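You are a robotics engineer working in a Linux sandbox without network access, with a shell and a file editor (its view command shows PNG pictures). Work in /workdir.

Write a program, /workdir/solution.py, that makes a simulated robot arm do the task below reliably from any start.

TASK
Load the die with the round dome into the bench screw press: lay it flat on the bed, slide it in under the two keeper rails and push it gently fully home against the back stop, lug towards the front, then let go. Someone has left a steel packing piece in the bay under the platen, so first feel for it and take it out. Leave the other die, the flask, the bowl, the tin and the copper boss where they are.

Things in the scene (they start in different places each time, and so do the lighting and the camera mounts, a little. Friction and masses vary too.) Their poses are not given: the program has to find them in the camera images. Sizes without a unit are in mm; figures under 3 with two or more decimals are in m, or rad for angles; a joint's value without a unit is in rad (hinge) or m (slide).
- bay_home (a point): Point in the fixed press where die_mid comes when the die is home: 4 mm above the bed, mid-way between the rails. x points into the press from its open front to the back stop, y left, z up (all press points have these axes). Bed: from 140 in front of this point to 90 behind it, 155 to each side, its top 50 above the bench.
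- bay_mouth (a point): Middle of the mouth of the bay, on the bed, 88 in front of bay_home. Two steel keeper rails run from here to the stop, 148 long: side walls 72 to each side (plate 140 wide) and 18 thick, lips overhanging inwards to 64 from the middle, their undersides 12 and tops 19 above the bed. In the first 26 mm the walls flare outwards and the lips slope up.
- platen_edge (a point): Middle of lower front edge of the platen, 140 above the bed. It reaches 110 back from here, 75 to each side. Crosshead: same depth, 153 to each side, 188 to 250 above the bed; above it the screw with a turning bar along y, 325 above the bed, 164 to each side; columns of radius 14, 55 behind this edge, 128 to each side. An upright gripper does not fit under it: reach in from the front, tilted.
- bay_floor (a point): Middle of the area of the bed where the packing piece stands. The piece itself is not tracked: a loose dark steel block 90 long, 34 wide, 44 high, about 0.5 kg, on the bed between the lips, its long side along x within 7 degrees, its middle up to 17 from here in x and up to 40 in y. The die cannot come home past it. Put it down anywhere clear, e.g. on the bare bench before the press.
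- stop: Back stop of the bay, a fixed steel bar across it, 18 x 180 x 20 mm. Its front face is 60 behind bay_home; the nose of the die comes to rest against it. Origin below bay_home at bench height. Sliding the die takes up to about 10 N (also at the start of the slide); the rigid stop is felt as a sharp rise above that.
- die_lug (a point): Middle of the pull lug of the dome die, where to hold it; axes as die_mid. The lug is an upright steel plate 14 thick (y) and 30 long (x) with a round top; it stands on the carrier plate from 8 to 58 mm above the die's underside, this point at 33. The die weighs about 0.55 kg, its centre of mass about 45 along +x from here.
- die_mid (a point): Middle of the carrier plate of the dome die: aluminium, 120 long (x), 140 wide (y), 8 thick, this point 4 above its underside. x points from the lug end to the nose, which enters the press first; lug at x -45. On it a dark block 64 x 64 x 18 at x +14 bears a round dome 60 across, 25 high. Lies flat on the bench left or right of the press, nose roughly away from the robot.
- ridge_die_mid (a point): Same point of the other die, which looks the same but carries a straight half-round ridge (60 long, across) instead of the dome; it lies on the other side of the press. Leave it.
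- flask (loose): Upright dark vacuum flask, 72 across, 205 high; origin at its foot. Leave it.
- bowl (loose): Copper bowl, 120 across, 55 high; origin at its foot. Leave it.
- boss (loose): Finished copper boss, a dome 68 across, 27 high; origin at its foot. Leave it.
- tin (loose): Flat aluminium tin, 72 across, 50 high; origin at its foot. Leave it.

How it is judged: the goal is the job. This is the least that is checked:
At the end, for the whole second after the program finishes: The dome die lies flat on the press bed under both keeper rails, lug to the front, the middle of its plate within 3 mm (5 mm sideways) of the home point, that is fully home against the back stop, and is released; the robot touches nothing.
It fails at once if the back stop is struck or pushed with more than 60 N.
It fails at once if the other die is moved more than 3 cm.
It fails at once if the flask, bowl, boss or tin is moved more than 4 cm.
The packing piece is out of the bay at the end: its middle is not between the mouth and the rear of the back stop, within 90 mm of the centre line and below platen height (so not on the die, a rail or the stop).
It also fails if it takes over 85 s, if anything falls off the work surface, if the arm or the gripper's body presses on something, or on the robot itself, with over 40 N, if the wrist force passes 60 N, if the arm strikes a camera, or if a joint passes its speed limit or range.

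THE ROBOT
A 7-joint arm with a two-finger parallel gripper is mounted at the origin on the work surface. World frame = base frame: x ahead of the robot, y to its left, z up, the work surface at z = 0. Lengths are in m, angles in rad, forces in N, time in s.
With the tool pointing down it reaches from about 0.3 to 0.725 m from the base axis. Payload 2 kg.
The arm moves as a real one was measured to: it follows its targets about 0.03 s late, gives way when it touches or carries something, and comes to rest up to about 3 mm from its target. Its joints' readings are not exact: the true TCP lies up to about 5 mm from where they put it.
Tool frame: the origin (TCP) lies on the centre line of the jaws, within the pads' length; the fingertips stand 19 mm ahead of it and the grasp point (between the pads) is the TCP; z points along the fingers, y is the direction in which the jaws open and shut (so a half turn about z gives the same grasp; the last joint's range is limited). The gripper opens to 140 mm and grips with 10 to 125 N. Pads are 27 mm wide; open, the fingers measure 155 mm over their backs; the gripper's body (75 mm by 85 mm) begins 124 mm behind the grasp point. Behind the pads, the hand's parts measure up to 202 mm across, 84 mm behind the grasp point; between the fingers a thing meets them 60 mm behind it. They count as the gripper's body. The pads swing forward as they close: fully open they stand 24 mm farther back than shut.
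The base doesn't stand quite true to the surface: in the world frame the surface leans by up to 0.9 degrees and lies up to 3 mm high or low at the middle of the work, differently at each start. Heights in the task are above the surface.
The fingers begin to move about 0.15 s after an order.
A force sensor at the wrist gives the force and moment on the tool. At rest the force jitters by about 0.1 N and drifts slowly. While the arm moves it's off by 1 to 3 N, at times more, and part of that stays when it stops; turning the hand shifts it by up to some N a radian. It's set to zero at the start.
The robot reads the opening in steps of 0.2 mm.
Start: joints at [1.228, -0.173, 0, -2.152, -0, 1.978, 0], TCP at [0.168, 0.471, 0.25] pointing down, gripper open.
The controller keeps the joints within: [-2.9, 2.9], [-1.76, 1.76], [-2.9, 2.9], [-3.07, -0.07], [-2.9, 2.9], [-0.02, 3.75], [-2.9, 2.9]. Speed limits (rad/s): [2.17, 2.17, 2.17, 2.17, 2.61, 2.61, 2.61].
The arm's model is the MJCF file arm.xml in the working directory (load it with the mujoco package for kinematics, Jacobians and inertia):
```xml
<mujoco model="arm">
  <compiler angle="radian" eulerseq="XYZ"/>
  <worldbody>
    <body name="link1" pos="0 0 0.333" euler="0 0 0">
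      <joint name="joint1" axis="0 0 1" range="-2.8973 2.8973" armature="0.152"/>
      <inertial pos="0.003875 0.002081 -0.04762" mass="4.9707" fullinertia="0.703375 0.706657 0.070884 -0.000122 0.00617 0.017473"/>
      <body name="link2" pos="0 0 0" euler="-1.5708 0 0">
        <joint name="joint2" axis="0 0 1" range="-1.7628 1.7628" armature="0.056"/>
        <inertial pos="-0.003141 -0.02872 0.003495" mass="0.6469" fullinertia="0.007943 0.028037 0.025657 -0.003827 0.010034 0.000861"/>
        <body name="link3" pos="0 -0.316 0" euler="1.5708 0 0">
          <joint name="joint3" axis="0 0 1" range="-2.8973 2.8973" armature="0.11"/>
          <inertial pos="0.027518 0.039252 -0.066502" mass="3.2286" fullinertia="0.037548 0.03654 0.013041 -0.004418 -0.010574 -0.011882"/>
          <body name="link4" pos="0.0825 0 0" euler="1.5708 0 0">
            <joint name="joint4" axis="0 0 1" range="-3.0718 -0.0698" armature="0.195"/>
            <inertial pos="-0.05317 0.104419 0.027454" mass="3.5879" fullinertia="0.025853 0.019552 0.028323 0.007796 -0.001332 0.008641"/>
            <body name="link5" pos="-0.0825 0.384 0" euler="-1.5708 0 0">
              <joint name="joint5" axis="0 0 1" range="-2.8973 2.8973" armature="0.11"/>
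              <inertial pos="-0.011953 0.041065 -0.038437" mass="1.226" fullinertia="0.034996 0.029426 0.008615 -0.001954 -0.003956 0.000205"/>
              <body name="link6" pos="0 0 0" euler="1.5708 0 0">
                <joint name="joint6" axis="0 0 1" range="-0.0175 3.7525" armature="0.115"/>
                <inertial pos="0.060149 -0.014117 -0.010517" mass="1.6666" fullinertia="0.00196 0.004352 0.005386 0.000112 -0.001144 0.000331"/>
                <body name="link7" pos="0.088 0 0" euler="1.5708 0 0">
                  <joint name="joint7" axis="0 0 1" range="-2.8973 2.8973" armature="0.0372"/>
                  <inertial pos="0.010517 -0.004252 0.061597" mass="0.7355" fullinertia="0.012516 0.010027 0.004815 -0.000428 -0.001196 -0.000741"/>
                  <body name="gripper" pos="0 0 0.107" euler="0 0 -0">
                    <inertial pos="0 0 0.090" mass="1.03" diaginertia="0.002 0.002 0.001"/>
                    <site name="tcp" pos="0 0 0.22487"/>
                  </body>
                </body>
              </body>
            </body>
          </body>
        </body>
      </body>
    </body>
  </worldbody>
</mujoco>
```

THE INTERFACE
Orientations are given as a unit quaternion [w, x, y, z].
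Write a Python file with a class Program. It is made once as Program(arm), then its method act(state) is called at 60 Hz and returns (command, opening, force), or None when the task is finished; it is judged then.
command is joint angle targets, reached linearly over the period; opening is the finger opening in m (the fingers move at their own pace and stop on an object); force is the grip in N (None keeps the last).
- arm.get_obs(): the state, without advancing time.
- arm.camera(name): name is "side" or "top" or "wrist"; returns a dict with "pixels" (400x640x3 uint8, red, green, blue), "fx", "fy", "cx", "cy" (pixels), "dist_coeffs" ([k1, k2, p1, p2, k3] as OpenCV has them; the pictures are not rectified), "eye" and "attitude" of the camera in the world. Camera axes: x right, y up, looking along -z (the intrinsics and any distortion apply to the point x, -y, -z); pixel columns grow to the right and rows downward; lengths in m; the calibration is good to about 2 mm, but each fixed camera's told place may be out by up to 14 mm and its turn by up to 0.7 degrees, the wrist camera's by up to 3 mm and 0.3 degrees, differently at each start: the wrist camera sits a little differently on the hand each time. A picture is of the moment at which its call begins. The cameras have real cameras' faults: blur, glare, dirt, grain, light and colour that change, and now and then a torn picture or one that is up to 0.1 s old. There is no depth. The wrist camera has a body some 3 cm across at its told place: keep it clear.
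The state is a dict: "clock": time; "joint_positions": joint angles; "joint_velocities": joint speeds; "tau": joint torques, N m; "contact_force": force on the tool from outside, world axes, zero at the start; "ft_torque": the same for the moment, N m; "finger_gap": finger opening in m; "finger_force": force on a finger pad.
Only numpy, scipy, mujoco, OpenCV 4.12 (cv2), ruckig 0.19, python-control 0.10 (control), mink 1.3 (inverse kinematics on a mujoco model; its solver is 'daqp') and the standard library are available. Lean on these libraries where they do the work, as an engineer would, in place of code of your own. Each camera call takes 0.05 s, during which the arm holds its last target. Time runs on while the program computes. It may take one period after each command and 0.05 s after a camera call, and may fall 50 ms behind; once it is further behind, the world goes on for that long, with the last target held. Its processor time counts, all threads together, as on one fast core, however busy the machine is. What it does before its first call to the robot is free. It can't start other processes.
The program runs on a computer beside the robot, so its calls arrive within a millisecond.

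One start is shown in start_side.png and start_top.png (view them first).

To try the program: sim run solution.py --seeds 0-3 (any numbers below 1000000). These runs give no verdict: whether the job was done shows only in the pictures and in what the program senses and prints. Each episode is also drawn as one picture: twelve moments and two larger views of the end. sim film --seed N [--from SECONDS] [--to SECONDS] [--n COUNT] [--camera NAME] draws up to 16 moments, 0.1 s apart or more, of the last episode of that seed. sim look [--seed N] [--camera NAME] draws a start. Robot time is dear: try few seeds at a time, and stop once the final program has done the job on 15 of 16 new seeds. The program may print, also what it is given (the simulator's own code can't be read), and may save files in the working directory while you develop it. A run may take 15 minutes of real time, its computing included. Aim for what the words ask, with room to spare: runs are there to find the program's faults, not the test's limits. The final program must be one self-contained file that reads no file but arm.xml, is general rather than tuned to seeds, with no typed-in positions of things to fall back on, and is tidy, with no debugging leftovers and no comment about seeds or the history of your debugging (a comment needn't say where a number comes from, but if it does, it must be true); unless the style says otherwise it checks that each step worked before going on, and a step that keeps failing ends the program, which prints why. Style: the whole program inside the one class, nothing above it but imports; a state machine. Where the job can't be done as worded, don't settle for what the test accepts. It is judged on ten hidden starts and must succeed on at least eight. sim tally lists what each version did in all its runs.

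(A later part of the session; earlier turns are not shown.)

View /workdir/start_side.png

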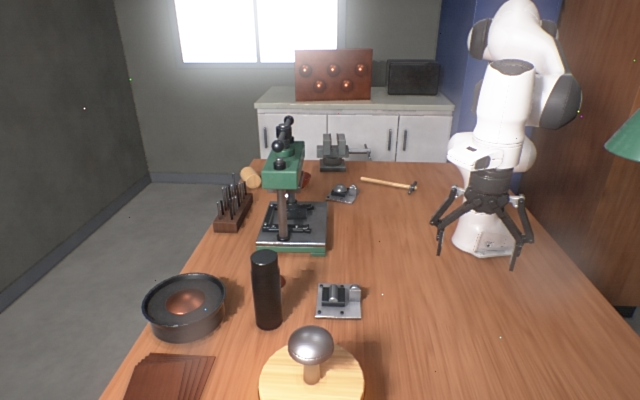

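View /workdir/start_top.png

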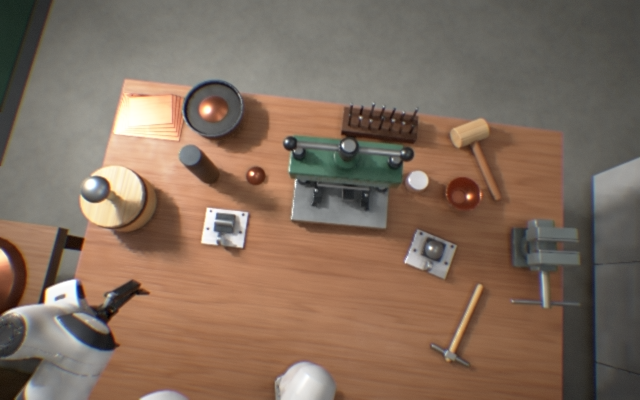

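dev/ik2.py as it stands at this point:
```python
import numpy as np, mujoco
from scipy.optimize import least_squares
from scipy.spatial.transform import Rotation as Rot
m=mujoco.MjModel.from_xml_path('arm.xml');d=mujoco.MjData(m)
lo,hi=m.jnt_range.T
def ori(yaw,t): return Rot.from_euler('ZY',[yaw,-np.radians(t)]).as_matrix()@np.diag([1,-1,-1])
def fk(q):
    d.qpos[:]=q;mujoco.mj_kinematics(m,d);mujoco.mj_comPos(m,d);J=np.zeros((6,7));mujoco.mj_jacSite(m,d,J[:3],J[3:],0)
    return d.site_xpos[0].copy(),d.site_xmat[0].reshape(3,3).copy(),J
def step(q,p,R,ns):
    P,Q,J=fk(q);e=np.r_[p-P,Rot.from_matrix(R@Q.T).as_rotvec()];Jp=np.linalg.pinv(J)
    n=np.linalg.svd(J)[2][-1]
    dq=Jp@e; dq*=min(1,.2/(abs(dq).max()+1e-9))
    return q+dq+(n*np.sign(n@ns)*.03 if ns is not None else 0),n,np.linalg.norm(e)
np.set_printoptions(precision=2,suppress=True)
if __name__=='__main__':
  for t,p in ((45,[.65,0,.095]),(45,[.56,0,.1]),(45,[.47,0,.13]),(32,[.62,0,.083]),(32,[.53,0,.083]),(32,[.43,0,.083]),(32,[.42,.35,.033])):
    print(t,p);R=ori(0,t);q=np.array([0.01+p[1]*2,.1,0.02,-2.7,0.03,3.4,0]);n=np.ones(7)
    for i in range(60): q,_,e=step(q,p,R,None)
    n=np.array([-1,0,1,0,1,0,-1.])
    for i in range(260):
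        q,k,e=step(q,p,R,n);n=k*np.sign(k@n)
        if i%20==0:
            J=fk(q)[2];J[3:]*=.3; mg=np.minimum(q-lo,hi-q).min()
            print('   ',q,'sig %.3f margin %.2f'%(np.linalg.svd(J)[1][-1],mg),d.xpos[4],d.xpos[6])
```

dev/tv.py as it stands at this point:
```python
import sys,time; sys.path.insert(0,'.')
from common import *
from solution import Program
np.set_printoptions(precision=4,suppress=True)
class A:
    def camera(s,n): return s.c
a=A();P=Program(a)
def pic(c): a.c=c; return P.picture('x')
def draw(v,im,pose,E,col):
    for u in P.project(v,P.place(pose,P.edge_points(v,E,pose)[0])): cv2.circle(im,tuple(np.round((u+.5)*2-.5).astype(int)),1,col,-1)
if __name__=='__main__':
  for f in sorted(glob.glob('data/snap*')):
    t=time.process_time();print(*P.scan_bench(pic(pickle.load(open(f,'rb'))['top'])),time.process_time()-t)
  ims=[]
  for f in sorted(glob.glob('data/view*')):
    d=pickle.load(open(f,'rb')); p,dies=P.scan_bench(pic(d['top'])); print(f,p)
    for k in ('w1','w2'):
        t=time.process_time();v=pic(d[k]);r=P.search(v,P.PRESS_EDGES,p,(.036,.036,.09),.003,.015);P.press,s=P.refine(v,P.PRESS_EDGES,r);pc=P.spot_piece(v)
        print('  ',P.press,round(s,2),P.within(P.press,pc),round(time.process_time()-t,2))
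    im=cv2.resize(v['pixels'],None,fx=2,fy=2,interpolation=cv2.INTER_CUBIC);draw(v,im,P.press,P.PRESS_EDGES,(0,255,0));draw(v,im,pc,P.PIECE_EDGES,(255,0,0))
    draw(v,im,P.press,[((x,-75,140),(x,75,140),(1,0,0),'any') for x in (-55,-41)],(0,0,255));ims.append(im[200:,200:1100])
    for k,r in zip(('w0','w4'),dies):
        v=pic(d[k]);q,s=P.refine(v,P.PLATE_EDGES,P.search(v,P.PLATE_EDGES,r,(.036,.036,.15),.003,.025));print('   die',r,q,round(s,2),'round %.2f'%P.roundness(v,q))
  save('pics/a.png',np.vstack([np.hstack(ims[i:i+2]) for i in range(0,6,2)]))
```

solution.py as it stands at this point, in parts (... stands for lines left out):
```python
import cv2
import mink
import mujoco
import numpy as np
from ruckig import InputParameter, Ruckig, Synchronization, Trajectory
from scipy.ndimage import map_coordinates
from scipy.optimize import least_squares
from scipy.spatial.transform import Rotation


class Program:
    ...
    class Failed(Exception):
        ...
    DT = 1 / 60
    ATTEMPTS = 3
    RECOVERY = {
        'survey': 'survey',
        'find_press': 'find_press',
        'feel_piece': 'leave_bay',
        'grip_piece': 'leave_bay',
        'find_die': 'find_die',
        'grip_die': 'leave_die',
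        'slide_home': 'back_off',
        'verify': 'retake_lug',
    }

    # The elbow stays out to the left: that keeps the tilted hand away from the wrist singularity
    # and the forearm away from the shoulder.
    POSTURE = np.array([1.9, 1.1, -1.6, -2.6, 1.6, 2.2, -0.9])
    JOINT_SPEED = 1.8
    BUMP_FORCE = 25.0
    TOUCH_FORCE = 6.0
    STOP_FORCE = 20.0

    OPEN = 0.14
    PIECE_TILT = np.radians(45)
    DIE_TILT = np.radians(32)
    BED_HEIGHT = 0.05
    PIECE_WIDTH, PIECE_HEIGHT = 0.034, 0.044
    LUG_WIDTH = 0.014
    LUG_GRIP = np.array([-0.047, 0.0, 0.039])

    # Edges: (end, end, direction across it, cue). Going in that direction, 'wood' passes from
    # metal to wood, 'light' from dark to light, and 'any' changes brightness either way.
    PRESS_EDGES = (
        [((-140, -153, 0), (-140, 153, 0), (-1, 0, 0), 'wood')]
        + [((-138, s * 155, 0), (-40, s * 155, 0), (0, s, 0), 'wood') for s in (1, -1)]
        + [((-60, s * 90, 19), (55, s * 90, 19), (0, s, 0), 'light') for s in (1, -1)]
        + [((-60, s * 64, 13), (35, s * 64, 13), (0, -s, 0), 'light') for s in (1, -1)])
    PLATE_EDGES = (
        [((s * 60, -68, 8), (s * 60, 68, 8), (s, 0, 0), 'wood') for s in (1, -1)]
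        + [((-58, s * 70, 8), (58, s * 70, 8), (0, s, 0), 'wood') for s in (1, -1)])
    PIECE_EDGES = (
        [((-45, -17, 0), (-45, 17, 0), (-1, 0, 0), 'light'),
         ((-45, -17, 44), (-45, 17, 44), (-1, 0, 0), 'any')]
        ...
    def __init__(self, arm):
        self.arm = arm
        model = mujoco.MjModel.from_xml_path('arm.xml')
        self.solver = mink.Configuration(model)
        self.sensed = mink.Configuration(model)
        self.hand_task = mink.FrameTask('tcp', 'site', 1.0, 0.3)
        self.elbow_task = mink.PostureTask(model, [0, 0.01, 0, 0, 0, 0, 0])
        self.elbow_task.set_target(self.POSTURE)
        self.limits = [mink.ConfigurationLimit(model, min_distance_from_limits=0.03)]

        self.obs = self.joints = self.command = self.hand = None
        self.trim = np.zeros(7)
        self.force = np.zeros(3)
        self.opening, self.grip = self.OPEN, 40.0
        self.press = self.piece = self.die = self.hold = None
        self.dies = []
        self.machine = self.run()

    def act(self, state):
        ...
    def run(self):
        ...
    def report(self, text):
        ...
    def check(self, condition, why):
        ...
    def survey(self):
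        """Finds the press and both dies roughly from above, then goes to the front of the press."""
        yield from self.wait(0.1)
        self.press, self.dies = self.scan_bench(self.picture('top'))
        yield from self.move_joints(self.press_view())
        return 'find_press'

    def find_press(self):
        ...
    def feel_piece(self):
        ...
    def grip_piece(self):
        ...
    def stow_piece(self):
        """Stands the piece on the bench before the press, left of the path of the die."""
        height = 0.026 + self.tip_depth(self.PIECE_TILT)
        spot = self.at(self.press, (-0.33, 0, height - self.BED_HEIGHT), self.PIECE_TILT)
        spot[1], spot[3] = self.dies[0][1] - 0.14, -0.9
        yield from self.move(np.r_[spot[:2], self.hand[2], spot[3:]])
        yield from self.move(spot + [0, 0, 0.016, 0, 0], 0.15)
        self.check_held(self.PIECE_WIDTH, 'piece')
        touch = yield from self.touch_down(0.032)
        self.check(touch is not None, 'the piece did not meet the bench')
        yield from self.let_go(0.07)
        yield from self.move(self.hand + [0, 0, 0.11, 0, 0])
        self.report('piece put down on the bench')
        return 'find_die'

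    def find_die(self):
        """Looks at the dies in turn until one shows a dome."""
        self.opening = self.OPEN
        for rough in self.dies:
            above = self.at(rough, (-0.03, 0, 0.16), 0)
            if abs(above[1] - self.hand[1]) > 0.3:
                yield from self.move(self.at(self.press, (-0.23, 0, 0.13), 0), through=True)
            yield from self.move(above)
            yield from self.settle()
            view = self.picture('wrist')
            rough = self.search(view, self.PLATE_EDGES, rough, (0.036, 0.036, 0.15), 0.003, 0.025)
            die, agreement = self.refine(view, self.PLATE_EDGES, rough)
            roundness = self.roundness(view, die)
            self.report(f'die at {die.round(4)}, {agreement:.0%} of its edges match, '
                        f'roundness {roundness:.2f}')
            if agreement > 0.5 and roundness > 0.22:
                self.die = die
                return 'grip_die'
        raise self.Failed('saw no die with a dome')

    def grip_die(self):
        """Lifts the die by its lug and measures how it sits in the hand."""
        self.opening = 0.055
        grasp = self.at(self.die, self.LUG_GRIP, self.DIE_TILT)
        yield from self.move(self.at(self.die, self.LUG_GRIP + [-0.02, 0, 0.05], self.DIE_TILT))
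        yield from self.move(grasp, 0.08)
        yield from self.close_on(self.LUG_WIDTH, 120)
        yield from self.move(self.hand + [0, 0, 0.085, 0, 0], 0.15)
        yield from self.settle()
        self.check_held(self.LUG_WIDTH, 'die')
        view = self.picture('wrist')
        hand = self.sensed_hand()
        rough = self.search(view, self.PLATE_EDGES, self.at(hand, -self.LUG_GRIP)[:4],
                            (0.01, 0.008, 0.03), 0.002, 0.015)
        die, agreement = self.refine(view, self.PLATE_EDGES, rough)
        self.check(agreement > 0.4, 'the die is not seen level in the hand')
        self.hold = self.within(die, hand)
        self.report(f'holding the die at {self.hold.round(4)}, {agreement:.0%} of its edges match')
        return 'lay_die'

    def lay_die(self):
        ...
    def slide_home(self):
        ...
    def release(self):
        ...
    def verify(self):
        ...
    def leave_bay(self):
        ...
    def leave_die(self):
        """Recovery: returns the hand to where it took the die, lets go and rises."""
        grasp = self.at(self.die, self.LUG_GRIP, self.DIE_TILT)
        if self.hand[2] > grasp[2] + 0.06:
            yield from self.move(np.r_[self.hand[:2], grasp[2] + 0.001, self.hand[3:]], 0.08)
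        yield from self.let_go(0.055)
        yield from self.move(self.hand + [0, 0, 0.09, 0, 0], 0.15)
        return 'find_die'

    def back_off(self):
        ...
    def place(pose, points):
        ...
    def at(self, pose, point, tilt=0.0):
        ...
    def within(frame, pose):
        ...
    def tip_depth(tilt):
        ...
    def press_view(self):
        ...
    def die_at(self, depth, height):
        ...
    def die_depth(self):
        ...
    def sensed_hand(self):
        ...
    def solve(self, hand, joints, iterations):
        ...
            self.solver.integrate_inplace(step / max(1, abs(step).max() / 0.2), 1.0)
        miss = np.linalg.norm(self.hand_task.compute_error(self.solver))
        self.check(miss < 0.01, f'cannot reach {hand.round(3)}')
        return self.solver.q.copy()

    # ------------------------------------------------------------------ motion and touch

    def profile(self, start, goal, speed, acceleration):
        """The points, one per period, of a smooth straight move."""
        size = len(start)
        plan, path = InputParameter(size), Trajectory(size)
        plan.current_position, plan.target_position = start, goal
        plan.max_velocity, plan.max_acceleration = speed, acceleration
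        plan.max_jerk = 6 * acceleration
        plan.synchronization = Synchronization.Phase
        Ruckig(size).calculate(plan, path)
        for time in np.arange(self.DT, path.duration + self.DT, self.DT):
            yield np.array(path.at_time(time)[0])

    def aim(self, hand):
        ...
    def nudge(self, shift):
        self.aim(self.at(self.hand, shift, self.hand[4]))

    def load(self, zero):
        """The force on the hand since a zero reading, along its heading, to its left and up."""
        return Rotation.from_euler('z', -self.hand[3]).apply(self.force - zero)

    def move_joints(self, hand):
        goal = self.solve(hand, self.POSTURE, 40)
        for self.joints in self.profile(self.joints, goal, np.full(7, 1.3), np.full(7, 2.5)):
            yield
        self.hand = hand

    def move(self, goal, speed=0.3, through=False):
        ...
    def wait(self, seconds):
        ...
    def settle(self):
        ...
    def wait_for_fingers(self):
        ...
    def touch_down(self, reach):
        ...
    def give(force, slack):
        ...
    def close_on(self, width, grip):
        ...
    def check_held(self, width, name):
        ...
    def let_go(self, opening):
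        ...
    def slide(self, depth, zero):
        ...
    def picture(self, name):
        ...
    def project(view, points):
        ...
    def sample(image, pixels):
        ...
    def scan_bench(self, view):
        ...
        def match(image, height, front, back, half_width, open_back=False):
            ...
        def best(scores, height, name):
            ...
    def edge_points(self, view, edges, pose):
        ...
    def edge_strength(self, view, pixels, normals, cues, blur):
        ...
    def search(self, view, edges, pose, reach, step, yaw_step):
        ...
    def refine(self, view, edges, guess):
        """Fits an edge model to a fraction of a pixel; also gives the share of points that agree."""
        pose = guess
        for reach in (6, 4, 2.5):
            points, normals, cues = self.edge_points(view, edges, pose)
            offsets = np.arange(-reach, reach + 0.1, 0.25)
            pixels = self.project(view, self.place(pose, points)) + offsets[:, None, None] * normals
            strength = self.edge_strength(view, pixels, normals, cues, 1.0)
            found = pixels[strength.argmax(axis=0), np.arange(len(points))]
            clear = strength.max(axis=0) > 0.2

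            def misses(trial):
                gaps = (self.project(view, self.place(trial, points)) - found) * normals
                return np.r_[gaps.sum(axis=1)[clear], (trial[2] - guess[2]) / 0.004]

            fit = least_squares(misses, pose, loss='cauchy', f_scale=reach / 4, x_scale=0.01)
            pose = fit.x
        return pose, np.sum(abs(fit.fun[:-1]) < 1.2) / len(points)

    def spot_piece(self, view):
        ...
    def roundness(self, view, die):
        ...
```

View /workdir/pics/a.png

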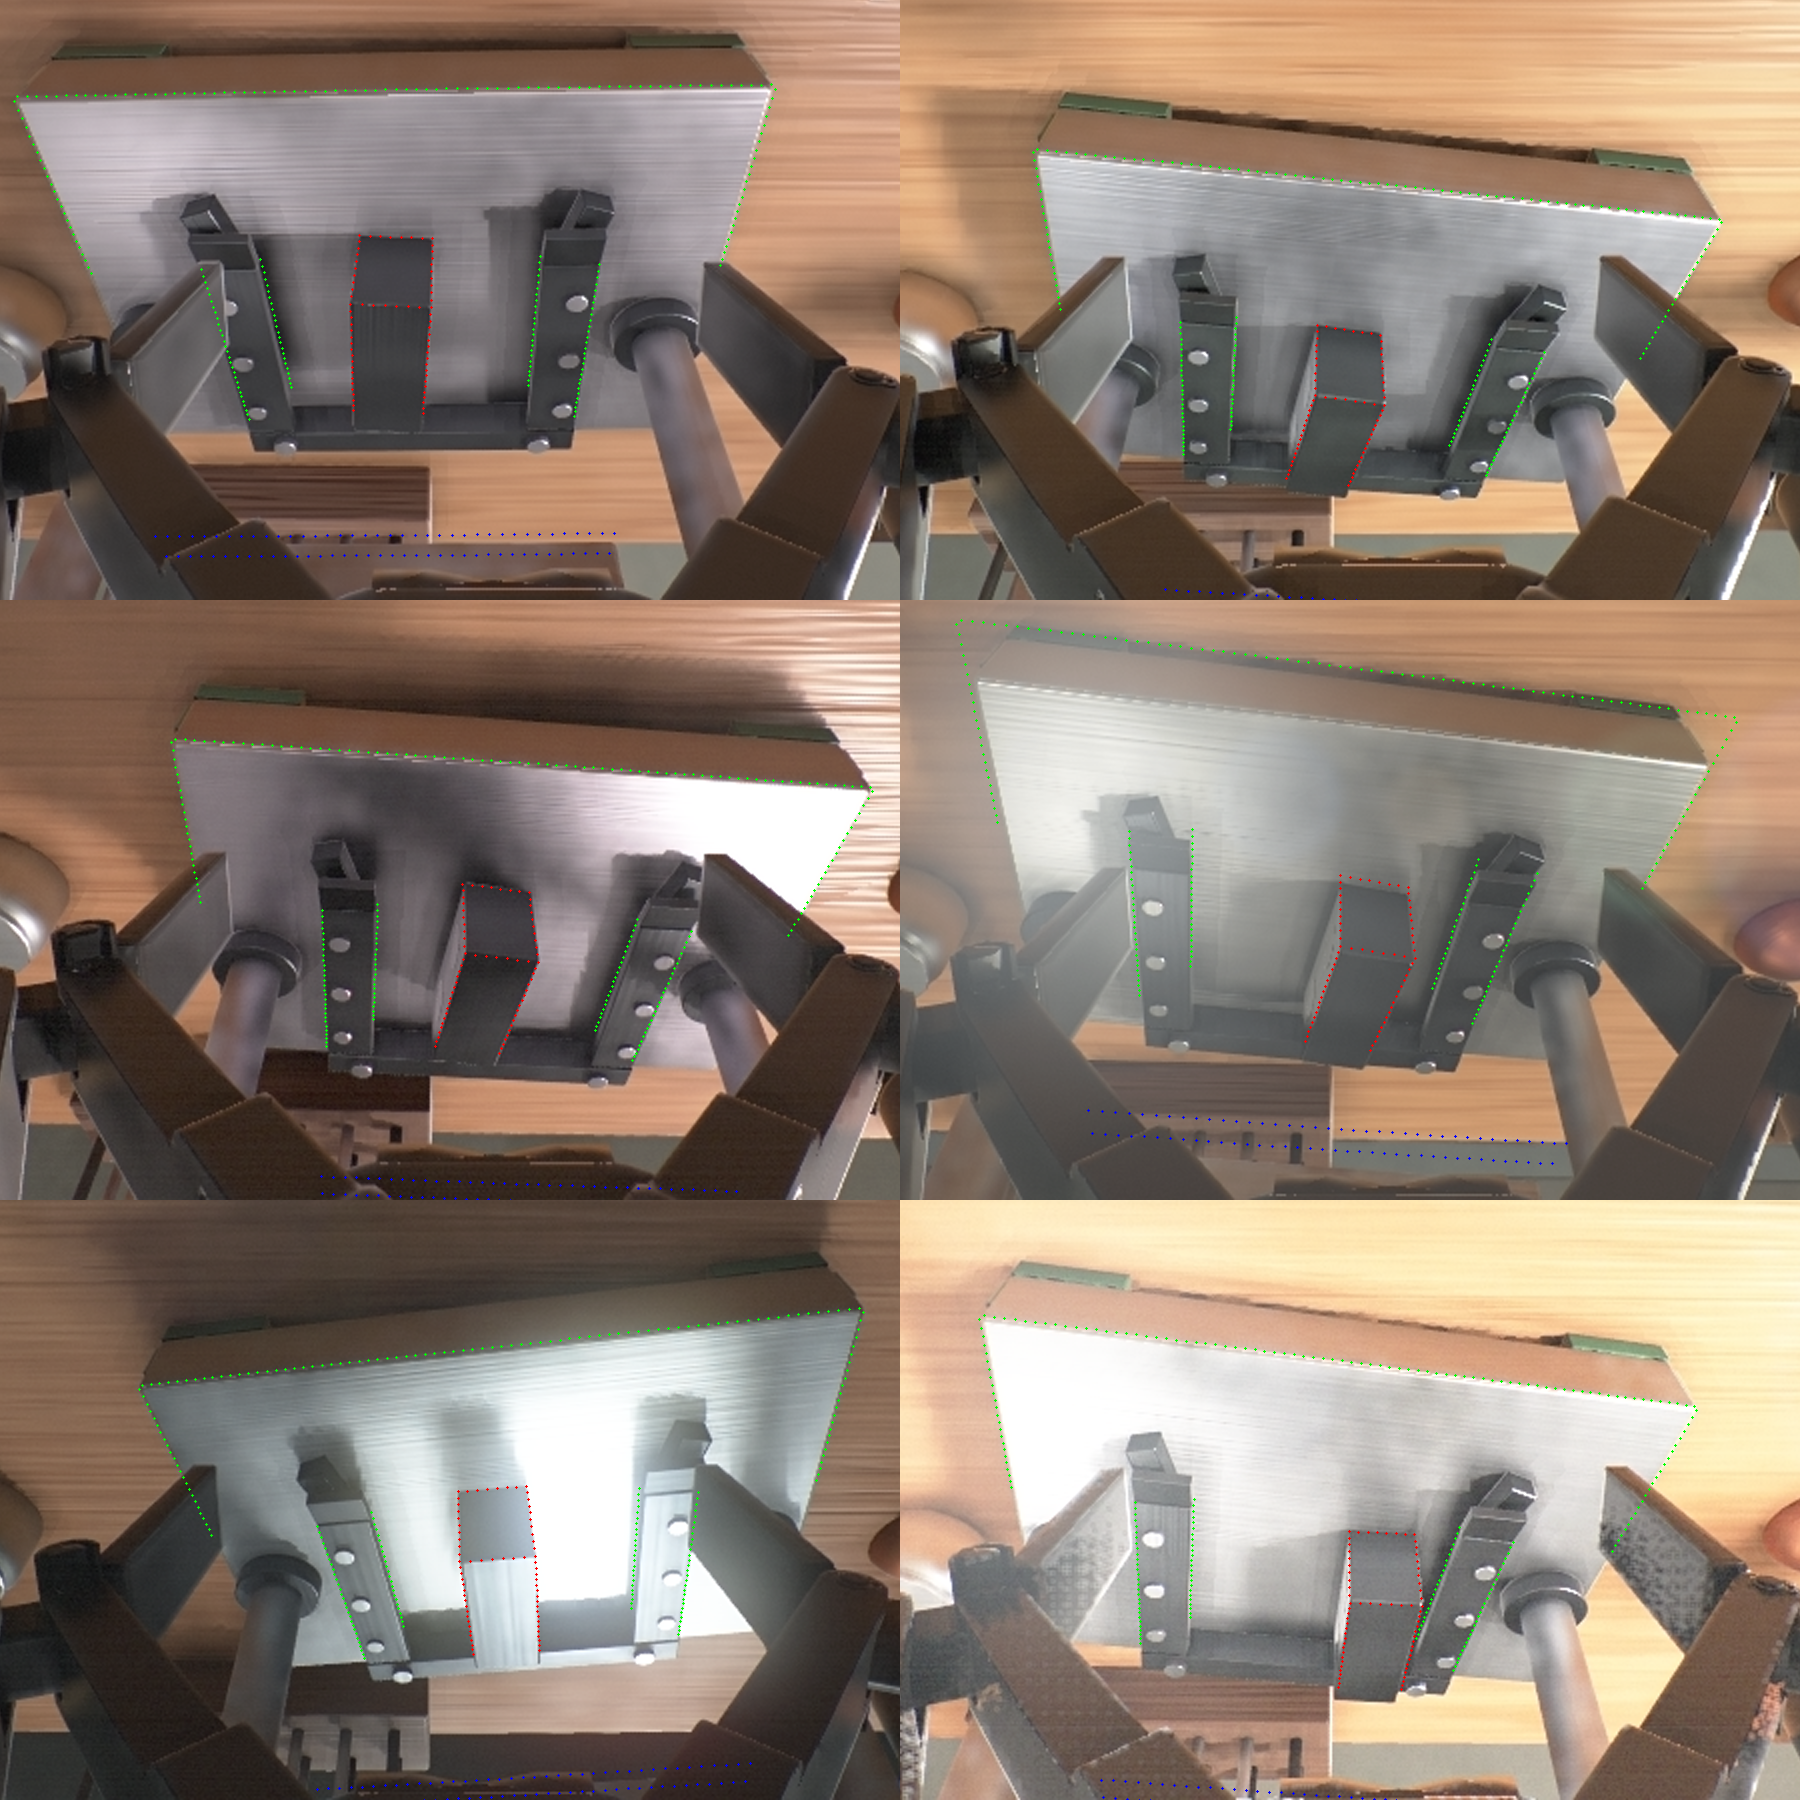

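```bash
cd /workdir; python - <<'E'
s=open('solution.py').read()
s=s.replace("""        [((-140, -153, 0), (-140, 153, 0), (-1, 0, 0), 'wood')]
""","""        [((-140, -153, 0), (-140, 153, 0), (-1, 0, 0), 'wood'),
         ((-140, -153, 0), (-140, 153, 0), (1, 0, 0), 'light'),
         ((60, -60, 0), (60, 60, 0), (-1, 0, 0), 'light')]
""")
s=s.replace("""            strength = self.edge_strength(view, pixels, normals, cues, 1.0)
            found = pixels[strength.argmax(axis=0), np.arange(len(points))]
            clear = strength.max(axis=0) > 0.2
""","""            strength = self.edge_strength(view, pixels, normals, cues, 1.0)
            contrast = np.linalg.norm(self.sample(colour, pixels + 0.7 * normals)
                                      - self.sample(colour, pixels - 0.7 * normals), axis=2)
            found = pixels[(contrast * strength).argmax(axis=0), np.arange(len(points))]
            clear = strength.max(axis=0) > 0.15
""")
s=s.replace("""        pose = guess
        for reach in (6""","""        pose = guess
        colour = cv2.GaussianBlur(view['pixels'].astype(np.float32), (0, 0), 0.7)
        for reach in (6""")
s=s.replace("(trial[2] - guess[2]) / 0.004","(trial[2] - guess[2]) / 0.006")
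open('solution.py','w').write(s)
E
sed -i "s/for f in sorted(glob.glob('data\/snap\*')):/for f in []:/" dev/tv.py; python dev/tv.py
cat > dev/tp.py <<'E'
import sys; sys.path[:0]=['.','dev']
import numpy as np, itertools
from solution import Program
import ik2
src=open('dev/ik3.py').read().split('def solve')[0]; exec(src)
class Fake(Program):
    def picture(s,n): return None
    def scan_bench(s,v): return s.P.copy(),[d.copy() for d in s.D]
    def search(s,v,e,pose,*a): return pose.copy()
    def refine(s,v,e,p): return p.copy(),1
    def spot_piece(s,v): return s.at(s.press,s.pc[:3])[:4]+[0,0,0,s.pc[3]]
    def roundness(s,v,d): return .5*(np.sign(d[1])==s.side)
    def check_held(s,*a): pass
    def report(s,t):
        if 'fail' in t or 'giving' in t: print(t)
    def touch_down(s,r):
        yield from s.settle(); s.unloaded=s.force.copy()
        for i in range(60): s.nudge([0,0,-.012/60]); yield
        return s.hand.copy()
    def slide(s,d,z):
        yield from super().slide(min(d,0),z); return d>0
    def verify(s):
        yield
        return 'done'
rng=np.random.default_rng(0)
for k in range(14):
    p=Fake(None);c=lambda a,b:rng.choice([a,b])
    p.P=np.array([c(.625,.69),c(-.045,.045),.05,c(-.17,.17)]);p.D=[np.array([c(.43,.51),s*c(.29,.38),0,c(-.35,.35)]) for s in(1,-1)];p.side=c(1,-1);p.pc=[c(-.022,.012),c(-.04,.04),0,c(-.12,.12)]
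    q=np.array([1.228,-.173,0,-2.152,0,1.978,0]);g=.14;Q=[];C=[];H=[];lag=0;el=[]
    while 1:
        r=p.act(dict(joint_positions=q,clock=len(Q)/60,contact_force=np.zeros(3),finger_gap=g))
        if r is None:break
        q,g,_=r;Q.append(q);lag=max(lag,abs(q-p.joints).max())
        if len(Q)%5==0: H.append(ik2.fk(q)[0]);C.append(clear());el.append(d.xpos[4].copy())
    Q=np.array(Q);H=np.array(H);M=np.minimum(Q-lo,hi-Q)
    print(p.P,p.side,'T %.1f vmax %.2f lag %.3f clear %.3f elbow x %.2f'%(len(Q)/60,abs(np.diff(Q,axis=0)).max()*60,lag,min(C),np.min(el,0)[0]),M.min(0),np.argmin(M,0)[[0,3]]/60)
print(H[:36:2])
E
python dev/tp.py
```

```text
data/view_3005105.pkl [ 0.63 -0.03  0.05  0.  ]
   [ 0.6377 -0.0244  0.0506  0.0223] 0.72 [-0.0195 -0.006   0.     -0.1   ] 0.82
   [ 0.6382 -0.023   0.0484  0.0225] 0.66 [-0.018  -0.0075  0.     -0.1   ] 0.8
   die [0.485  0.305  0.     0.2618] [0.4886 0.3161 0.0007 0.2674] 0.97 round 0.06
   die [ 0.47 -0.34  0.    0.  ] [ 0.4675 -0.3379 -0.0028  0.0038] 0.98 round 0.43
data/view_3033211.pkl [ 0.665   0.      0.05   -0.1571]
   [ 0.6822 -0.0018  0.0518 -0.121 ] 0.7 [-0.0015 -0.009   0.     -0.08  ] 0.76
   [ 0.6819 -0.0013  0.051  -0.1281] 0.64 [ 0.0015 -0.0105  0.     -0.1   ] 0.76
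   die [0.485 0.34  0.    0.   ] [ 0.4961  0.3423  0.0013 -0.0177] 0.98 round 0.46
   die [ 0.455  -0.315   0.     -0.1047] [ 0.4665 -0.3254  0.0031 -0.0805] 0.96 round 0.03
data/view_3037275.pkl [ 0.665   0.025   0.05   -0.0524]
   [ 0.6757  0.02    0.0435 -0.0877] 0.68 [-0.018  -0.0075  0.     -0.1   ] 0.79
   [ 0.6727  0.0214  0.049  -0.092 ] 0.67 [-0.0195 -0.009   0.     -0.08  ] 0.73
   die [0.445  0.365  0.     0.1571] [0.4452 0.3706 0.0041 0.1979] 0.97 round 0.06
   die [ 0.46   -0.305   0.     -0.1571] [ 0.4653 -0.3135 -0.0041 -0.167 ] 0.97 round 0.53
data/view_3042830.pkl [ 0.655  -0.015   0.05   -0.1571]
   [ 0.6492 -0.019   0.0515 -0.1324] 0.78 [-0.003  0.018  0.    -0.1  ] 0.76
   [ 0.6487 -0.0184  0.0525 -0.1335] 0.69 [-0.0015  0.018   0.     -0.1   ] 0.9
   die [0.47   0.355  0.     0.1047] [0.4628 0.3503 0.0028 0.0697] 0.97 round 0.12
   die [ 0.48   -0.325   0.     -0.2094] [ 0.4696 -0.3315 -0.0037 -0.2187] 0.98 round 0.44
data/view_3052623.pkl [0.64   0.055  0.05   0.1571]
   [0.6642 0.0315 0.0494 0.1331] 0.76 [-0.012 -0.006  0.    -0.02 ] 0.73
   [0.6641 0.0315 0.0505 0.1332] 0.74 [-0.012 -0.006  0.    -0.02 ] 0.76
   die [0.465 0.33  0.    0.   ] [0.479  0.3089 0.0011 0.0191] 0.97 round 0.57
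   die [ 0.45 -0.3   0.    0.  ] [ 0.4628 -0.3279  0.0019 -0.0326] 0.96 round 0.04
data/view_3169992.pkl [ 0.665  -0.02    0.05   -0.1571]
   [ 0.6671 -0.0218  0.056  -0.1449] 0.76 [0.006  0.0345 0.     0.08  ] 0.76
   [ 0.6661 -0.0211  0.0548 -0.1552] 0.63 [0.009  0.0345 0.     0.08  ] 0.91
   die [ 0.485   0.37    0.     -0.2094] [ 0.4788  0.366   0.0084 -0.198 ] 0.97 round 0.05
   die [ 0.495  -0.365   0.     -0.3142] [ 0.4945 -0.3709  0.0027 -0.3023] 0.99 round 0.46
[0.69 0.04 0.05 0.17] -1 T 43.5 vmax 1.80 lag 0.794 clear 0.077 elbow x -0.22 [0.16 0.66 0.97 0.17 0.71 0.97 1.32] [17.33 28.77]
[0.69 0.04 0.05 0.17] -1 T 44.0 vmax 1.80 lag 1.023 clear 0.093 elbow x -0.20 [0.26 0.66 0.99 0.24 0.72 1.   0.73] [17.35 12.28]
[ 0.69 -0.04  0.05  0.17] -1 T 43.6 vmax 1.80 lag 1.144 clear 0.091 elbow x -0.20 [0.28 0.66 1.   0.23 0.7  1.02 1.19] [16.67 12.17]
giving up in stow_piece: cannot reach [ 0.32  0.13  0.14 -0.83  0.79]
[ 0.62 -0.04  0.05 -0.17] 1 T 12.4 vmax 1.80 lag 0.773 clear 0.062 elbow x -0.24 [0.18 0.5  1.03 0.14 0.78 0.95 1.81] [12.4  12.23]
giving up in stow_piece: cannot reach [ 0.41  0.06  0.14 -0.26  0.79]
[0.62 0.04 0.05 0.17] -1 T 12.4 vmax 1.80 lag 0.317 clear 0.031 elbow x -0.18 [0.29 0.66 0.99 0.04 0.7  0.94 1.21] [12.4 12.4]
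giving up in stow_piece: cannot reach [ 0.39  0.13  0.14 -0.38  0.79]
[0.62 0.04 0.05 0.17] -1 T 12.6 vmax 1.80 lag 0.867 clear 0.037 elbow x -0.20 [0.24 0.64 0.99 0.06 0.7  1.03 1.21] [12.53 12.52]
[ 0.69 -0.04  0.05  0.17] 1 T 40.0 vmax 1.80 lag 1.148 clear 0.077 elbow x -0.22 [0.16 0.66 1.04 0.19 0.72 1.01 1.23] [16.88 12.53]
[ 0.69 -0.04  0.05 -0.17] 1 T 39.9 vmax 1.80 lag 0.784 clear 0.102 elbow x -0.20 [0.28 0.66 1.13 0.26 0.77 0.97 1.3 ] [16.77 26.05]
[ 0.69  0.04  0.05 -0.17] 1 T 39.5 vmax 1.80 lag 0.728 clear 0.114 elbow x -0.20 [0.28 0.66 1.15 0.31 0.81 0.96 1.3 ] [16.97 25.55]
giving up in stow_piece: cannot reach [ 0.31  0.14  0.14 -0.88  0.79]
[ 0.62  0.04  0.05 -0.17] -1 T 12.5 vmax 1.80 lag 0.382 clear 0.080 elbow x -0.27 [0.06 0.33 1.07 0.2  0.92 0.92 1.84] [12.48 12.2 ]
[0.69 0.04 0.05 0.17] 1 T 40.5 vmax 1.80 lag 0.886 clear 0.087 elbow x -0.22 [0.19 0.66 1.05 0.21 0.71 0.99 1.3 ] [21.03 25.92]
[ 0.69 -0.04  0.05 -0.17] -1 T 43.3 vmax 1.80 lag 1.105 clear 0.077 elbow x -0.20 [0.28 0.66 0.99 0.17 0.71 1.01 1.3 ] [17.03 28.65]
[ 0.69  0.04  0.05 -0.17] -1 T 43.4 vmax 1.80 lag 0.427 clear 0.065 elbow x -0.21 [0.21 0.66 0.97 0.14 0.85 0.91 1.3 ] [16.8  28.47]
giving up in stow_piece: cannot reach [ 0.41  0.09  0.14 -0.23  0.79]
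[ 0.62 -0.04  0.05  0.17] 1 T 12.4 vmax 1.80 lag 0.476 clear 0.031 elbow x -0.19 [0.28 0.66 0.98 0.03 0.71 1.   1.18] [12.37 12.37]
[[ 0.17  0.47  0.25]
 [ 0.17  0.47  0.25]
 [ 0.17  0.46  0.22]
 [ 0.18  0.43  0.16]
 [ 0.19  0.38  0.1 ]
 [ 0.2   0.32  0.04]
 [ 0.23  0.26 -0.  ]
 [ 0.26  0.19 -0.03]
 [ 0.31  0.13 -0.03]
 [ 0.37  0.05 -0.  ]
 [ 0.43 -0.01  0.05]
 [ 0.47 -0.05  0.11]
 [ 0.49 -0.06  0.14]
 [ 0.49 -0.07  0.15]
 [ 0.49 -0.07  0.15]
 [ 0.49 -0.07  0.15]
 [ 0.49 -0.07  0.15]
 [ 0.49 -0.07  0.15]]
```

```bash
cd /workdir; cat > dev/ik4.py <<'E'
from ik2 import *
exec(open('dev/ik3.py').read().split('for j2 in')[0])
for p in ((.36,.17),(.34,.20),(.38,.15),(.36,-.17),(.34,-.2),(.38,-.15)):
  for h in ((-1.1,-.9,-.7,-.5,-.3) if p[1]>0 else (.4,.6,.8,1.0)):
    for z in (.049,.15):
        q,e,s,mg,c=solve(np.array([*p,z]),ori(h,45),1,1.1);print(p,h,z,q,'e %.3f s %.3f m %.2f c %.3f'%(e,s,mg,c))
E
python dev/ik4.py
```

```text
(0.36, 0.17) -1.1 0.049 [ 2.42  1.1  -1.36 -2.5   0.5   2.23  1.64] e 0.000 s 0.121 m 0.47 c 0.198
(0.36, 0.17) -1.1 0.15 [ 2.56  1.1  -1.64 -2.49  0.38  2.06  1.56] e 0.000 s 0.127 m 0.34 c 0.200
(0.36, 0.17) -0.9 0.049 [ 2.56  1.1  -1.36 -2.64  0.57  2.4   1.5 ] e 0.000 s 0.113 m 0.34 c 0.154
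(0.36, 0.17) -0.9 0.15 [ 2.71  1.1  -1.69 -2.64  0.39  2.22  1.44] e 0.000 s 0.128 m 0.18 c 0.153
(0.36, 0.17) -0.7 0.049 [ 2.68  1.1  -1.34 -2.78  0.7   2.57  1.31] e 0.000 s 0.093 m 0.22 c 0.113
(0.36, 0.17) -0.7 0.15 [ 2.87  1.1  -1.73 -2.79  0.43  2.38  1.29] e 0.000 s 0.122 m 0.03 c 0.107
(0.36, 0.17) -0.5 0.049 [ 2.76  1.1  -1.28 -2.89  0.95  2.73  1.03] e 0.000 s 0.065 m 0.14 c 0.080
(0.36, 0.17) -0.5 0.15 [ 3.01  1.1  -1.77 -2.94  0.51  2.54  1.11] e 0.000 s 0.088 m -0.11 c 0.062
(0.36, 0.17) -0.3 0.049 [ 2.8   1.1  -1.18 -2.94  1.4   2.86  0.57] e 0.000 s 0.046 m 0.10 c 0.066
(0.36, 0.17) -0.3 0.15 [ 3.12  1.1  -1.79 -3.06  0.69  2.7   0.84] e 0.000 s 0.053 m -0.22 c 0.024
(0.34, 0.2) -1.1 0.049 [ 2.46  1.1  -1.36 -2.45  0.49  2.16  1.7 ] e 0.000 s 0.122 m 0.43 c 0.214
(0.34, 0.2) -1.1 0.15 [ 2.59  1.1  -1.63 -2.43  0.38  1.98  1.62] e 0.000 s 0.127 m 0.31 c 0.217
(0.34, 0.2) -0.9 0.049 [ 2.6   1.1  -1.37 -2.59  0.54  2.32  1.57] e 0.000 s 0.119 m 0.29 c 0.171
(0.34, 0.2) -0.9 0.15 [ 2.75  1.1  -1.67 -2.58  0.38  2.14  1.5 ] e 0.000 s 0.128 m 0.15 c 0.172
(0.34, 0.2) -0.7 0.049 [ 2.73  1.1  -1.36 -2.73  0.63  2.49  1.4 ] e 0.000 s 0.104 m 0.17 c 0.128
(0.34, 0.2) -0.7 0.15 [ 2.9   1.1  -1.72 -2.73  0.4   2.3   1.37] e 0.000 s 0.126 m -0.01 c 0.125
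(0.34, 0.2) -0.5 0.049 [ 2.83  1.1  -1.32 -2.85  0.81  2.66  1.18] e 0.000 s 0.078 m 0.06 c 0.090
(0.34, 0.2) -0.5 0.15 [ 3.05  1.1  -1.76 -2.88  0.46  2.46  1.21] e 0.000 s 0.104 m -0.16 c 0.079
(0.34, 0.2) -0.3 0.049 [ 2.9   1.1  -1.23 -2.93  1.17  2.8   0.81] e 0.000 s 0.053 m -0.00 c 0.066
(0.34, 0.2) -0.3 0.15 [ 3.19  1.1  -1.8  -3.02  0.57  2.63  1.  ] e 0.000 s 0.067 m -0.29 c 0.037
(0.38, 0.15) -1.1 0.049 [ 2.37  1.1  -1.36 -2.52  0.51  2.29  1.6 ] e 0.000 s 0.119 m 0.53 c 0.192
(0.38, 0.15) -1.1 0.15 [ 2.5   1.1  -1.64 -2.51  0.38  2.11  1.51] e 0.000 s 0.128 m 0.39 c 0.193
(0.38, 0.15) -0.9 0.049 [ 2.49  1.1  -1.35 -2.66  0.59  2.46  1.44] e 0.000 s 0.107 m 0.40 c 0.148
(0.38, 0.15) -0.9 0.15 [ 2.66  1.1  -1.69 -2.66  0.41  2.28  1.38] e 0.000 s 0.129 m 0.24 c 0.146
(0.38, 0.15) -0.7 0.049 [ 2.6   1.1  -1.32 -2.79  0.75  2.64  1.22] e 0.000 s 0.082 m 0.28 c 0.108
(0.38, 0.15) -0.7 0.15 [ 2.8   1.1  -1.73 -2.81  0.46  2.44  1.22] e 0.000 s 0.114 m 0.10 c 0.100
(0.38, 0.15) -0.5 0.049 [ 2.67  1.1  -1.25 -2.88  1.07  2.79  0.88] e 0.000 s 0.056 m 0.19 c 0.081
(0.38, 0.15) -0.5 0.15 [ 2.92  1.1  -1.75 -2.95  0.59  2.61  1.  ] e 0.000 s 0.078 m -0.03 c 0.057
(0.38, 0.15) -0.3 0.049 [ 2.68  1.1  -1.15 -2.91  1.6   2.9   0.32] e 0.000 s 0.042 m 0.16 c 0.076
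(0.38, 0.15) -0.3 0.15 [ 3.01  1.1  -1.74 -3.06  0.86  2.75  0.65] e 0.000 s 0.047 m -0.11 c 0.024
(0.36, -0.17) 0.4 0.049 [ 0.89  1.1  -1.65 -2.91  1.89  1.4  -2.47] e 0.000 s 0.087 m 0.16 c 0.069
(0.36, -0.17) 0.4 0.15 [ 1.07  1.1  -2.07 -2.9   1.58  1.4  -2.29] e 0.000 s 0.074 m 0.18 c 0.084
(0.36, -0.17) 0.6 0.049 [ 0.71  1.1  -1.61 -2.76  1.73  1.3  -2.64] e 0.000 s 0.101 m 0.26 c 0.115
(0.36, -0.17) 0.6 0.15 [ 0.86  1.1  -1.96 -2.74  1.5   1.22 -2.49] e 0.000 s 0.091 m 0.33 c 0.127
(0.36, -0.17) 0.8 0.049 [ 0.59  1.1  -1.56 -2.61  1.6   1.24 -2.78] e 0.000 s 0.113 m 0.12 c 0.162
(0.36, -0.17) 0.8 0.15 [ 0.7   1.1  -1.87 -2.59  1.42  1.11 -2.66] e 0.000 s 0.107 m 0.24 c 0.173
(0.36, -0.17) 1.0 0.049 [ 0.5   1.1  -1.51 -2.46  1.49  1.2  -2.9 ] e 0.000 s 0.123 m -0.00 c 0.208
(0.36, -0.17) 1.0 0.15 [ 0.59  1.1  -1.79 -2.44  1.35  1.04 -2.8 ] e 0.000 s 0.120 m 0.09 c 0.218
(0.34, -0.2) 0.4 0.049 [ 0.71  1.1  -1.63 -2.85  1.81  1.35 -2.56] e 0.000 s 0.093 m 0.22 c 0.087
(0.34, -0.2) 0.4 0.15 [ 0.88  1.1  -2.03 -2.84  1.54  1.31 -2.39] e 0.000 s 0.081 m 0.24 c 0.101
(0.34, -0.2) 0.6 0.049 [ 0.57  1.1  -1.59 -2.7   1.67  1.27 -2.71] e 0.000 s 0.106 m 0.19 c 0.134
(0.34, -0.2) 0.6 0.15 [ 0.69  1.1  -1.92 -2.68  1.46  1.17 -2.57] e 0.000 s 0.098 m 0.33 c 0.146
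(0.34, -0.2) 0.8 0.049 [ 0.46  1.1  -1.54 -2.55  1.55  1.22 -2.84] e 0.000 s 0.118 m 0.06 c 0.180
(0.34, -0.2) 0.8 0.15 [ 0.56  1.1  -1.83 -2.53  1.38  1.08 -2.73] e 0.000 s 0.113 m 0.17 c 0.191
(0.34, -0.2) 1.0 0.049 [ 0.38  1.1  -1.49 -2.41  1.44  1.19 -2.95] e 0.000 s 0.125 m -0.06 c 0.225
(0.34, -0.2) 1.0 0.15 [ 0.47  1.1  -1.76 -2.38  1.31  1.02 -2.87] e 0.000 s 0.124 m 0.03 c 0.235
(0.38, -0.15) 0.4 0.049 [ 1.01  1.1  -1.64 -2.93  1.96  1.45 -2.39] e 0.000 s 0.086 m 0.15 c 0.063
(0.38, -0.15) 0.4 0.15 [ 1.2   1.1  -2.08 -2.92  1.63  1.46 -2.21] e 0.000 s 0.072 m 0.15 c 0.078
(0.38, -0.15) 0.6 0.049 [ 0.82  1.1  -1.61 -2.78  1.79  1.33 -2.57] e 0.000 s 0.099 m 0.29 c 0.108
(0.38, -0.15) 0.6 0.15 [ 0.97  1.1  -1.97 -2.77  1.55  1.27 -2.41] e 0.000 s 0.089 m 0.30 c 0.120
(0.38, -0.15) 0.8 0.049 [ 0.68  1.1  -1.56 -2.63  1.66  1.26 -2.72] e 0.000 s 0.112 m 0.18 c 0.155
(0.38, -0.15) 0.8 0.15 [ 0.8   1.1  -1.88 -2.61  1.47  1.15 -2.59] e 0.000 s 0.105 m 0.31 c 0.165
(0.38, -0.15) 1.0 0.049 [ 0.58  1.1  -1.52 -2.49  1.54  1.22 -2.84] e 0.000 s 0.121 m 0.05 c 0.201
(0.38, -0.15) 1.0 0.15 [ 0.68  1.1  -1.8  -2.46  1.39  1.07 -2.74] e 0.000 s 0.118 m 0.16 c 0.211
```

```bash
cd /workdir; python - <<'E'
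s=open('solution.py').read()
a=s.index("    def profile(");b=s.index("    def aim(")
s=s[:a]+'''    def profile(self, start, goal, rate, acceleration):
        """The points, one per period, of a smooth straight move; the limits are in moves per second."""
        plan, path = InputParameter(1), Trajectory(1)
        plan.current_position, plan.target_position = [0.0], [1.0]
        plan.max_velocity, plan.max_acceleration = [rate], [acceleration]
        plan.max_jerk = [6 * acceleration]
        Ruckig(1).calculate(plan, path)
        for time in np.arange(self.DT, path.duration + self.DT, self.DT):
            yield start + path.at_time(time)[0][0] * (goal - start)

'''+s[b:]
a=s.index("    def move_joints(");b=s.index("    def wait(")
s=s[:a]+'''    def move_joints(self, goal):
        turn = abs(goal - self.joints).max() + 1e-3
        for self.joints in self.profile(self.joints, goal, 1.5 / turn, 3.0 / turn):
            yield

    def move(self, goal, speed=0.3):
        """A straight move of the hand, slow enough for the joints, broken off if it meets something."""
        length = np.linalg.norm((goal - self.hand) * [1, 1, 1, 0.25, 0.3]) + 1e-3
        count = int(length / 0.04) + 1
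        path = [self.joints]
        for hand in np.linspace(self.hand, goal, count + 1)[1:]:
            path.append(self.solve(hand, path[-1], 5))
        turn = count * abs(np.diff(path, axis=0)).max() + 1e-3
        zero = self.force.copy()
        for hand in self.profile(self.hand, goal, min(speed / length, 1.4 / turn),
                                 min(0.8 / length, 3.5 / turn)):
            self.aim(hand)
            yield
            self.check(np.linalg.norm(self.force - zero) < self.BUMP_FORCE, 'bumped into something')

'''+s[b:]
s=s.replace("Ruckig, Synchronization, Trajectory","Ruckig, Trajectory").replace(", through=True","")
s=s.replace("""        yield from self.move_joints(self.press_view())
""","""        self.hand = self.press_view()
        yield from self.move_joints(self.ELBOW_UP)
        yield from self.move_joints(self.solve(self.hand, self.ELBOW_OUT, 40))
""")
s=s.replace("self.POSTURE","self.ELBOW_OUT")
s=s.replace("""    # and the forearm away from the shoulder.
    POSTURE = np.array([1.9, 1.1, -1.6, -2.6, 1.6, 2.2, -0.9])
""","""    # and the forearm away from the shoulder. Going there by way of ELBOW_UP keeps the hand high.
    ELBOW_OUT = np.array([1.9, 1.1, -1.6, -2.6, 1.6, 2.2, -0.9])
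    ELBOW_UP = np.array([1.9, 0.1, -1.6, -2.15, 0.5, 2.2, -0.4])
""")
s=s.replace("""        spot = self.at(self.press, (-0.33, 0, height - self.BED_HEIGHT), self.PIECE_TILT)
        spot[1], spot[3] = self.dies[0][1] - 0.14, -0.9
        yield from self.move(np.r_[spot[:2], self.hand[2], spot[3:]])
""","""        spot = np.array([self.press[0] - 0.30, self.dies[0][1] - 0.16,
                         self.press[2] - self.BED_HEIGHT + height, -1.2, self.PIECE_TILT])
        yield from self.move(np.r_[self.hand[:3] + [-0.02, 0.04, 0], -0.8, self.PIECE_TILT])
        yield from self.move(np.r_[spot[:2], self.hand[2], spot[3:]])
""")
s=s.replace("LUG_GRIP = np.array([-0.047, 0.0, 0.039])","LUG_GRIP = np.array([-0.049, 0.0, 0.036])")
s=s.replace("""        grasp = self.at(self.die, self.LUG_GRIP, self.DIE_TILT)
        yield from self.move(self.at(self.die, self.LUG_GRIP + [-0.02, 0, 0.05], self.DIE_TILT))
        yield from self.move(grasp, 0.08)
""","""        yield from self.move(self.at(self.die, self.LUG_GRIP + [-0.015, 0, 0.05], self.DIE_TILT))
        yield from self.move(self.at(self.die, self.LUG_GRIP, self.DIE_TILT), 0.08)
""").replace("0.0, 0.036])","0.0, 0.038])")
open('solution.py','w').write(s)
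E
sed -i 's/H\[:36:2\]/H[:50:2]/' dev/tp.py; python dev/tp.py
```

```text
[0.69 0.04 0.05 0.17] -1 T 47.6 vmax 1.50 lag 0.000 clear 0.076 elbow x -0.17 [0.39 0.66 0.97 0.17 0.71 0.95 1.27] [21.3  32.63]
[0.69 0.04 0.05 0.17] -1 T 48.5 vmax 1.50 lag 0.000 clear 0.099 elbow x -0.16 [0.45 0.66 0.99 0.25 0.72 0.95 0.72] [21.85 34.3 ]
[ 0.69 -0.04  0.05  0.17] -1 T 48.5 vmax 1.50 lag 0.000 clear 0.109 elbow x -0.14 [0.54 0.66 1.   0.28 0.7  0.95 1.14] [21.62 33.98]
[ 0.62 -0.04  0.05 -0.17] 1 T 43.0 vmax 1.50 lag 0.000 clear 0.038 elbow x -0.22 [0.18 0.66 0.99 0.05 0.78 0.94 1.22] [27.72 28.53]
[0.62 0.04 0.05 0.17] -1 T 49.4 vmax 1.50 lag 0.000 clear 0.043 elbow x -0.22 [0.17 0.66 0.86 0.05 0.7  0.94 0.7 ] [21.77 35.28]
[0.62 0.04 0.05 0.17] -1 T 48.7 vmax 1.50 lag 0.000 clear 0.041 elbow x -0.18 [0.36 0.66 0.86 0.04 0.7  0.94 1.1 ] [21.63 34.1 ]
[ 0.69 -0.04  0.05  0.17] 1 T 44.4 vmax 1.50 lag 0.000 clear 0.094 elbow x -0.16 [0.46 0.66 1.04 0.24 0.72 0.95 1.23] [21.4  29.67]
[ 0.69 -0.04  0.05 -0.17] 1 T 43.7 vmax 1.50 lag 0.000 clear 0.100 elbow x -0.15 [0.51 0.66 1.13 0.26 0.77 0.95 1.14] [28.45 29.67]
[ 0.69  0.04  0.05 -0.17] 1 T 43.0 vmax 1.50 lag 0.000 clear 0.113 elbow x -0.19 [0.33 0.66 1.16 0.3  0.81 0.95 1.14] [27.75 28.97]
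[ 0.62  0.04  0.05 -0.17] -1 T 48.2 vmax 1.50 lag 0.000 clear 0.034 elbow x -0.22 [0.17 0.66 0.87 0.03 0.91 0.92 1.18] [20.32 33.2 ]
[0.69 0.04 0.05 0.17] 1 T 44.5 vmax 1.50 lag 0.000 clear 0.085 elbow x -0.22 [0.21 0.66 1.05 0.2  0.71 0.95 1.14] [24.87 29.78]
[ 0.69 -0.04  0.05 -0.17] -1 T 47.8 vmax 1.50 lag 0.000 clear 0.075 elbow x -0.15 [0.48 0.66 0.99 0.17 0.71 0.95 1.14] [21.55 32.88]
[ 0.69  0.04  0.05 -0.17] -1 T 47.1 vmax 1.50 lag 0.000 clear 0.063 elbow x -0.18 [0.35 0.66 0.97 0.13 0.85 0.91 1.14] [20.28 32.03]
[ 0.62 -0.04  0.05  0.17] 1 T 45.7 vmax 1.50 lag 0.000 clear 0.052 elbow x -0.20 [0.27 0.66 0.86 0.08 0.71 0.94 1.1 ] [22.12 31.08]
[[ 0.17  0.47  0.25]
 [ 0.17  0.47  0.25]
 [ 0.18  0.47  0.24]
 [ 0.21  0.46  0.23]
 [ 0.26  0.44  0.21]
 [ 0.32  0.42  0.2 ]
 [ 0.37  0.38  0.18]
 [ 0.43  0.34  0.18]
 [ 0.48  0.3   0.18]
 [ 0.51  0.27  0.19]
 [ 0.52  0.25  0.19]
 [ 0.52  0.25  0.19]
 [ 0.51  0.24  0.19]
 [ 0.5   0.21  0.16]
 [ 0.49  0.15  0.13]
 [ 0.49  0.07  0.11]
 [ 0.49  0.    0.12]
 [ 0.49 -0.05  0.14]
 [ 0.49 -0.07  0.15]
 [ 0.49 -0.07  0.15]
 [ 0.49 -0.07  0.15]
 [ 0.49 -0.07  0.15]
 [ 0.49 -0.07  0.15]
 [ 0.49 -0.07  0.15]
 [ 0.49 -0.07  0.15]]
```

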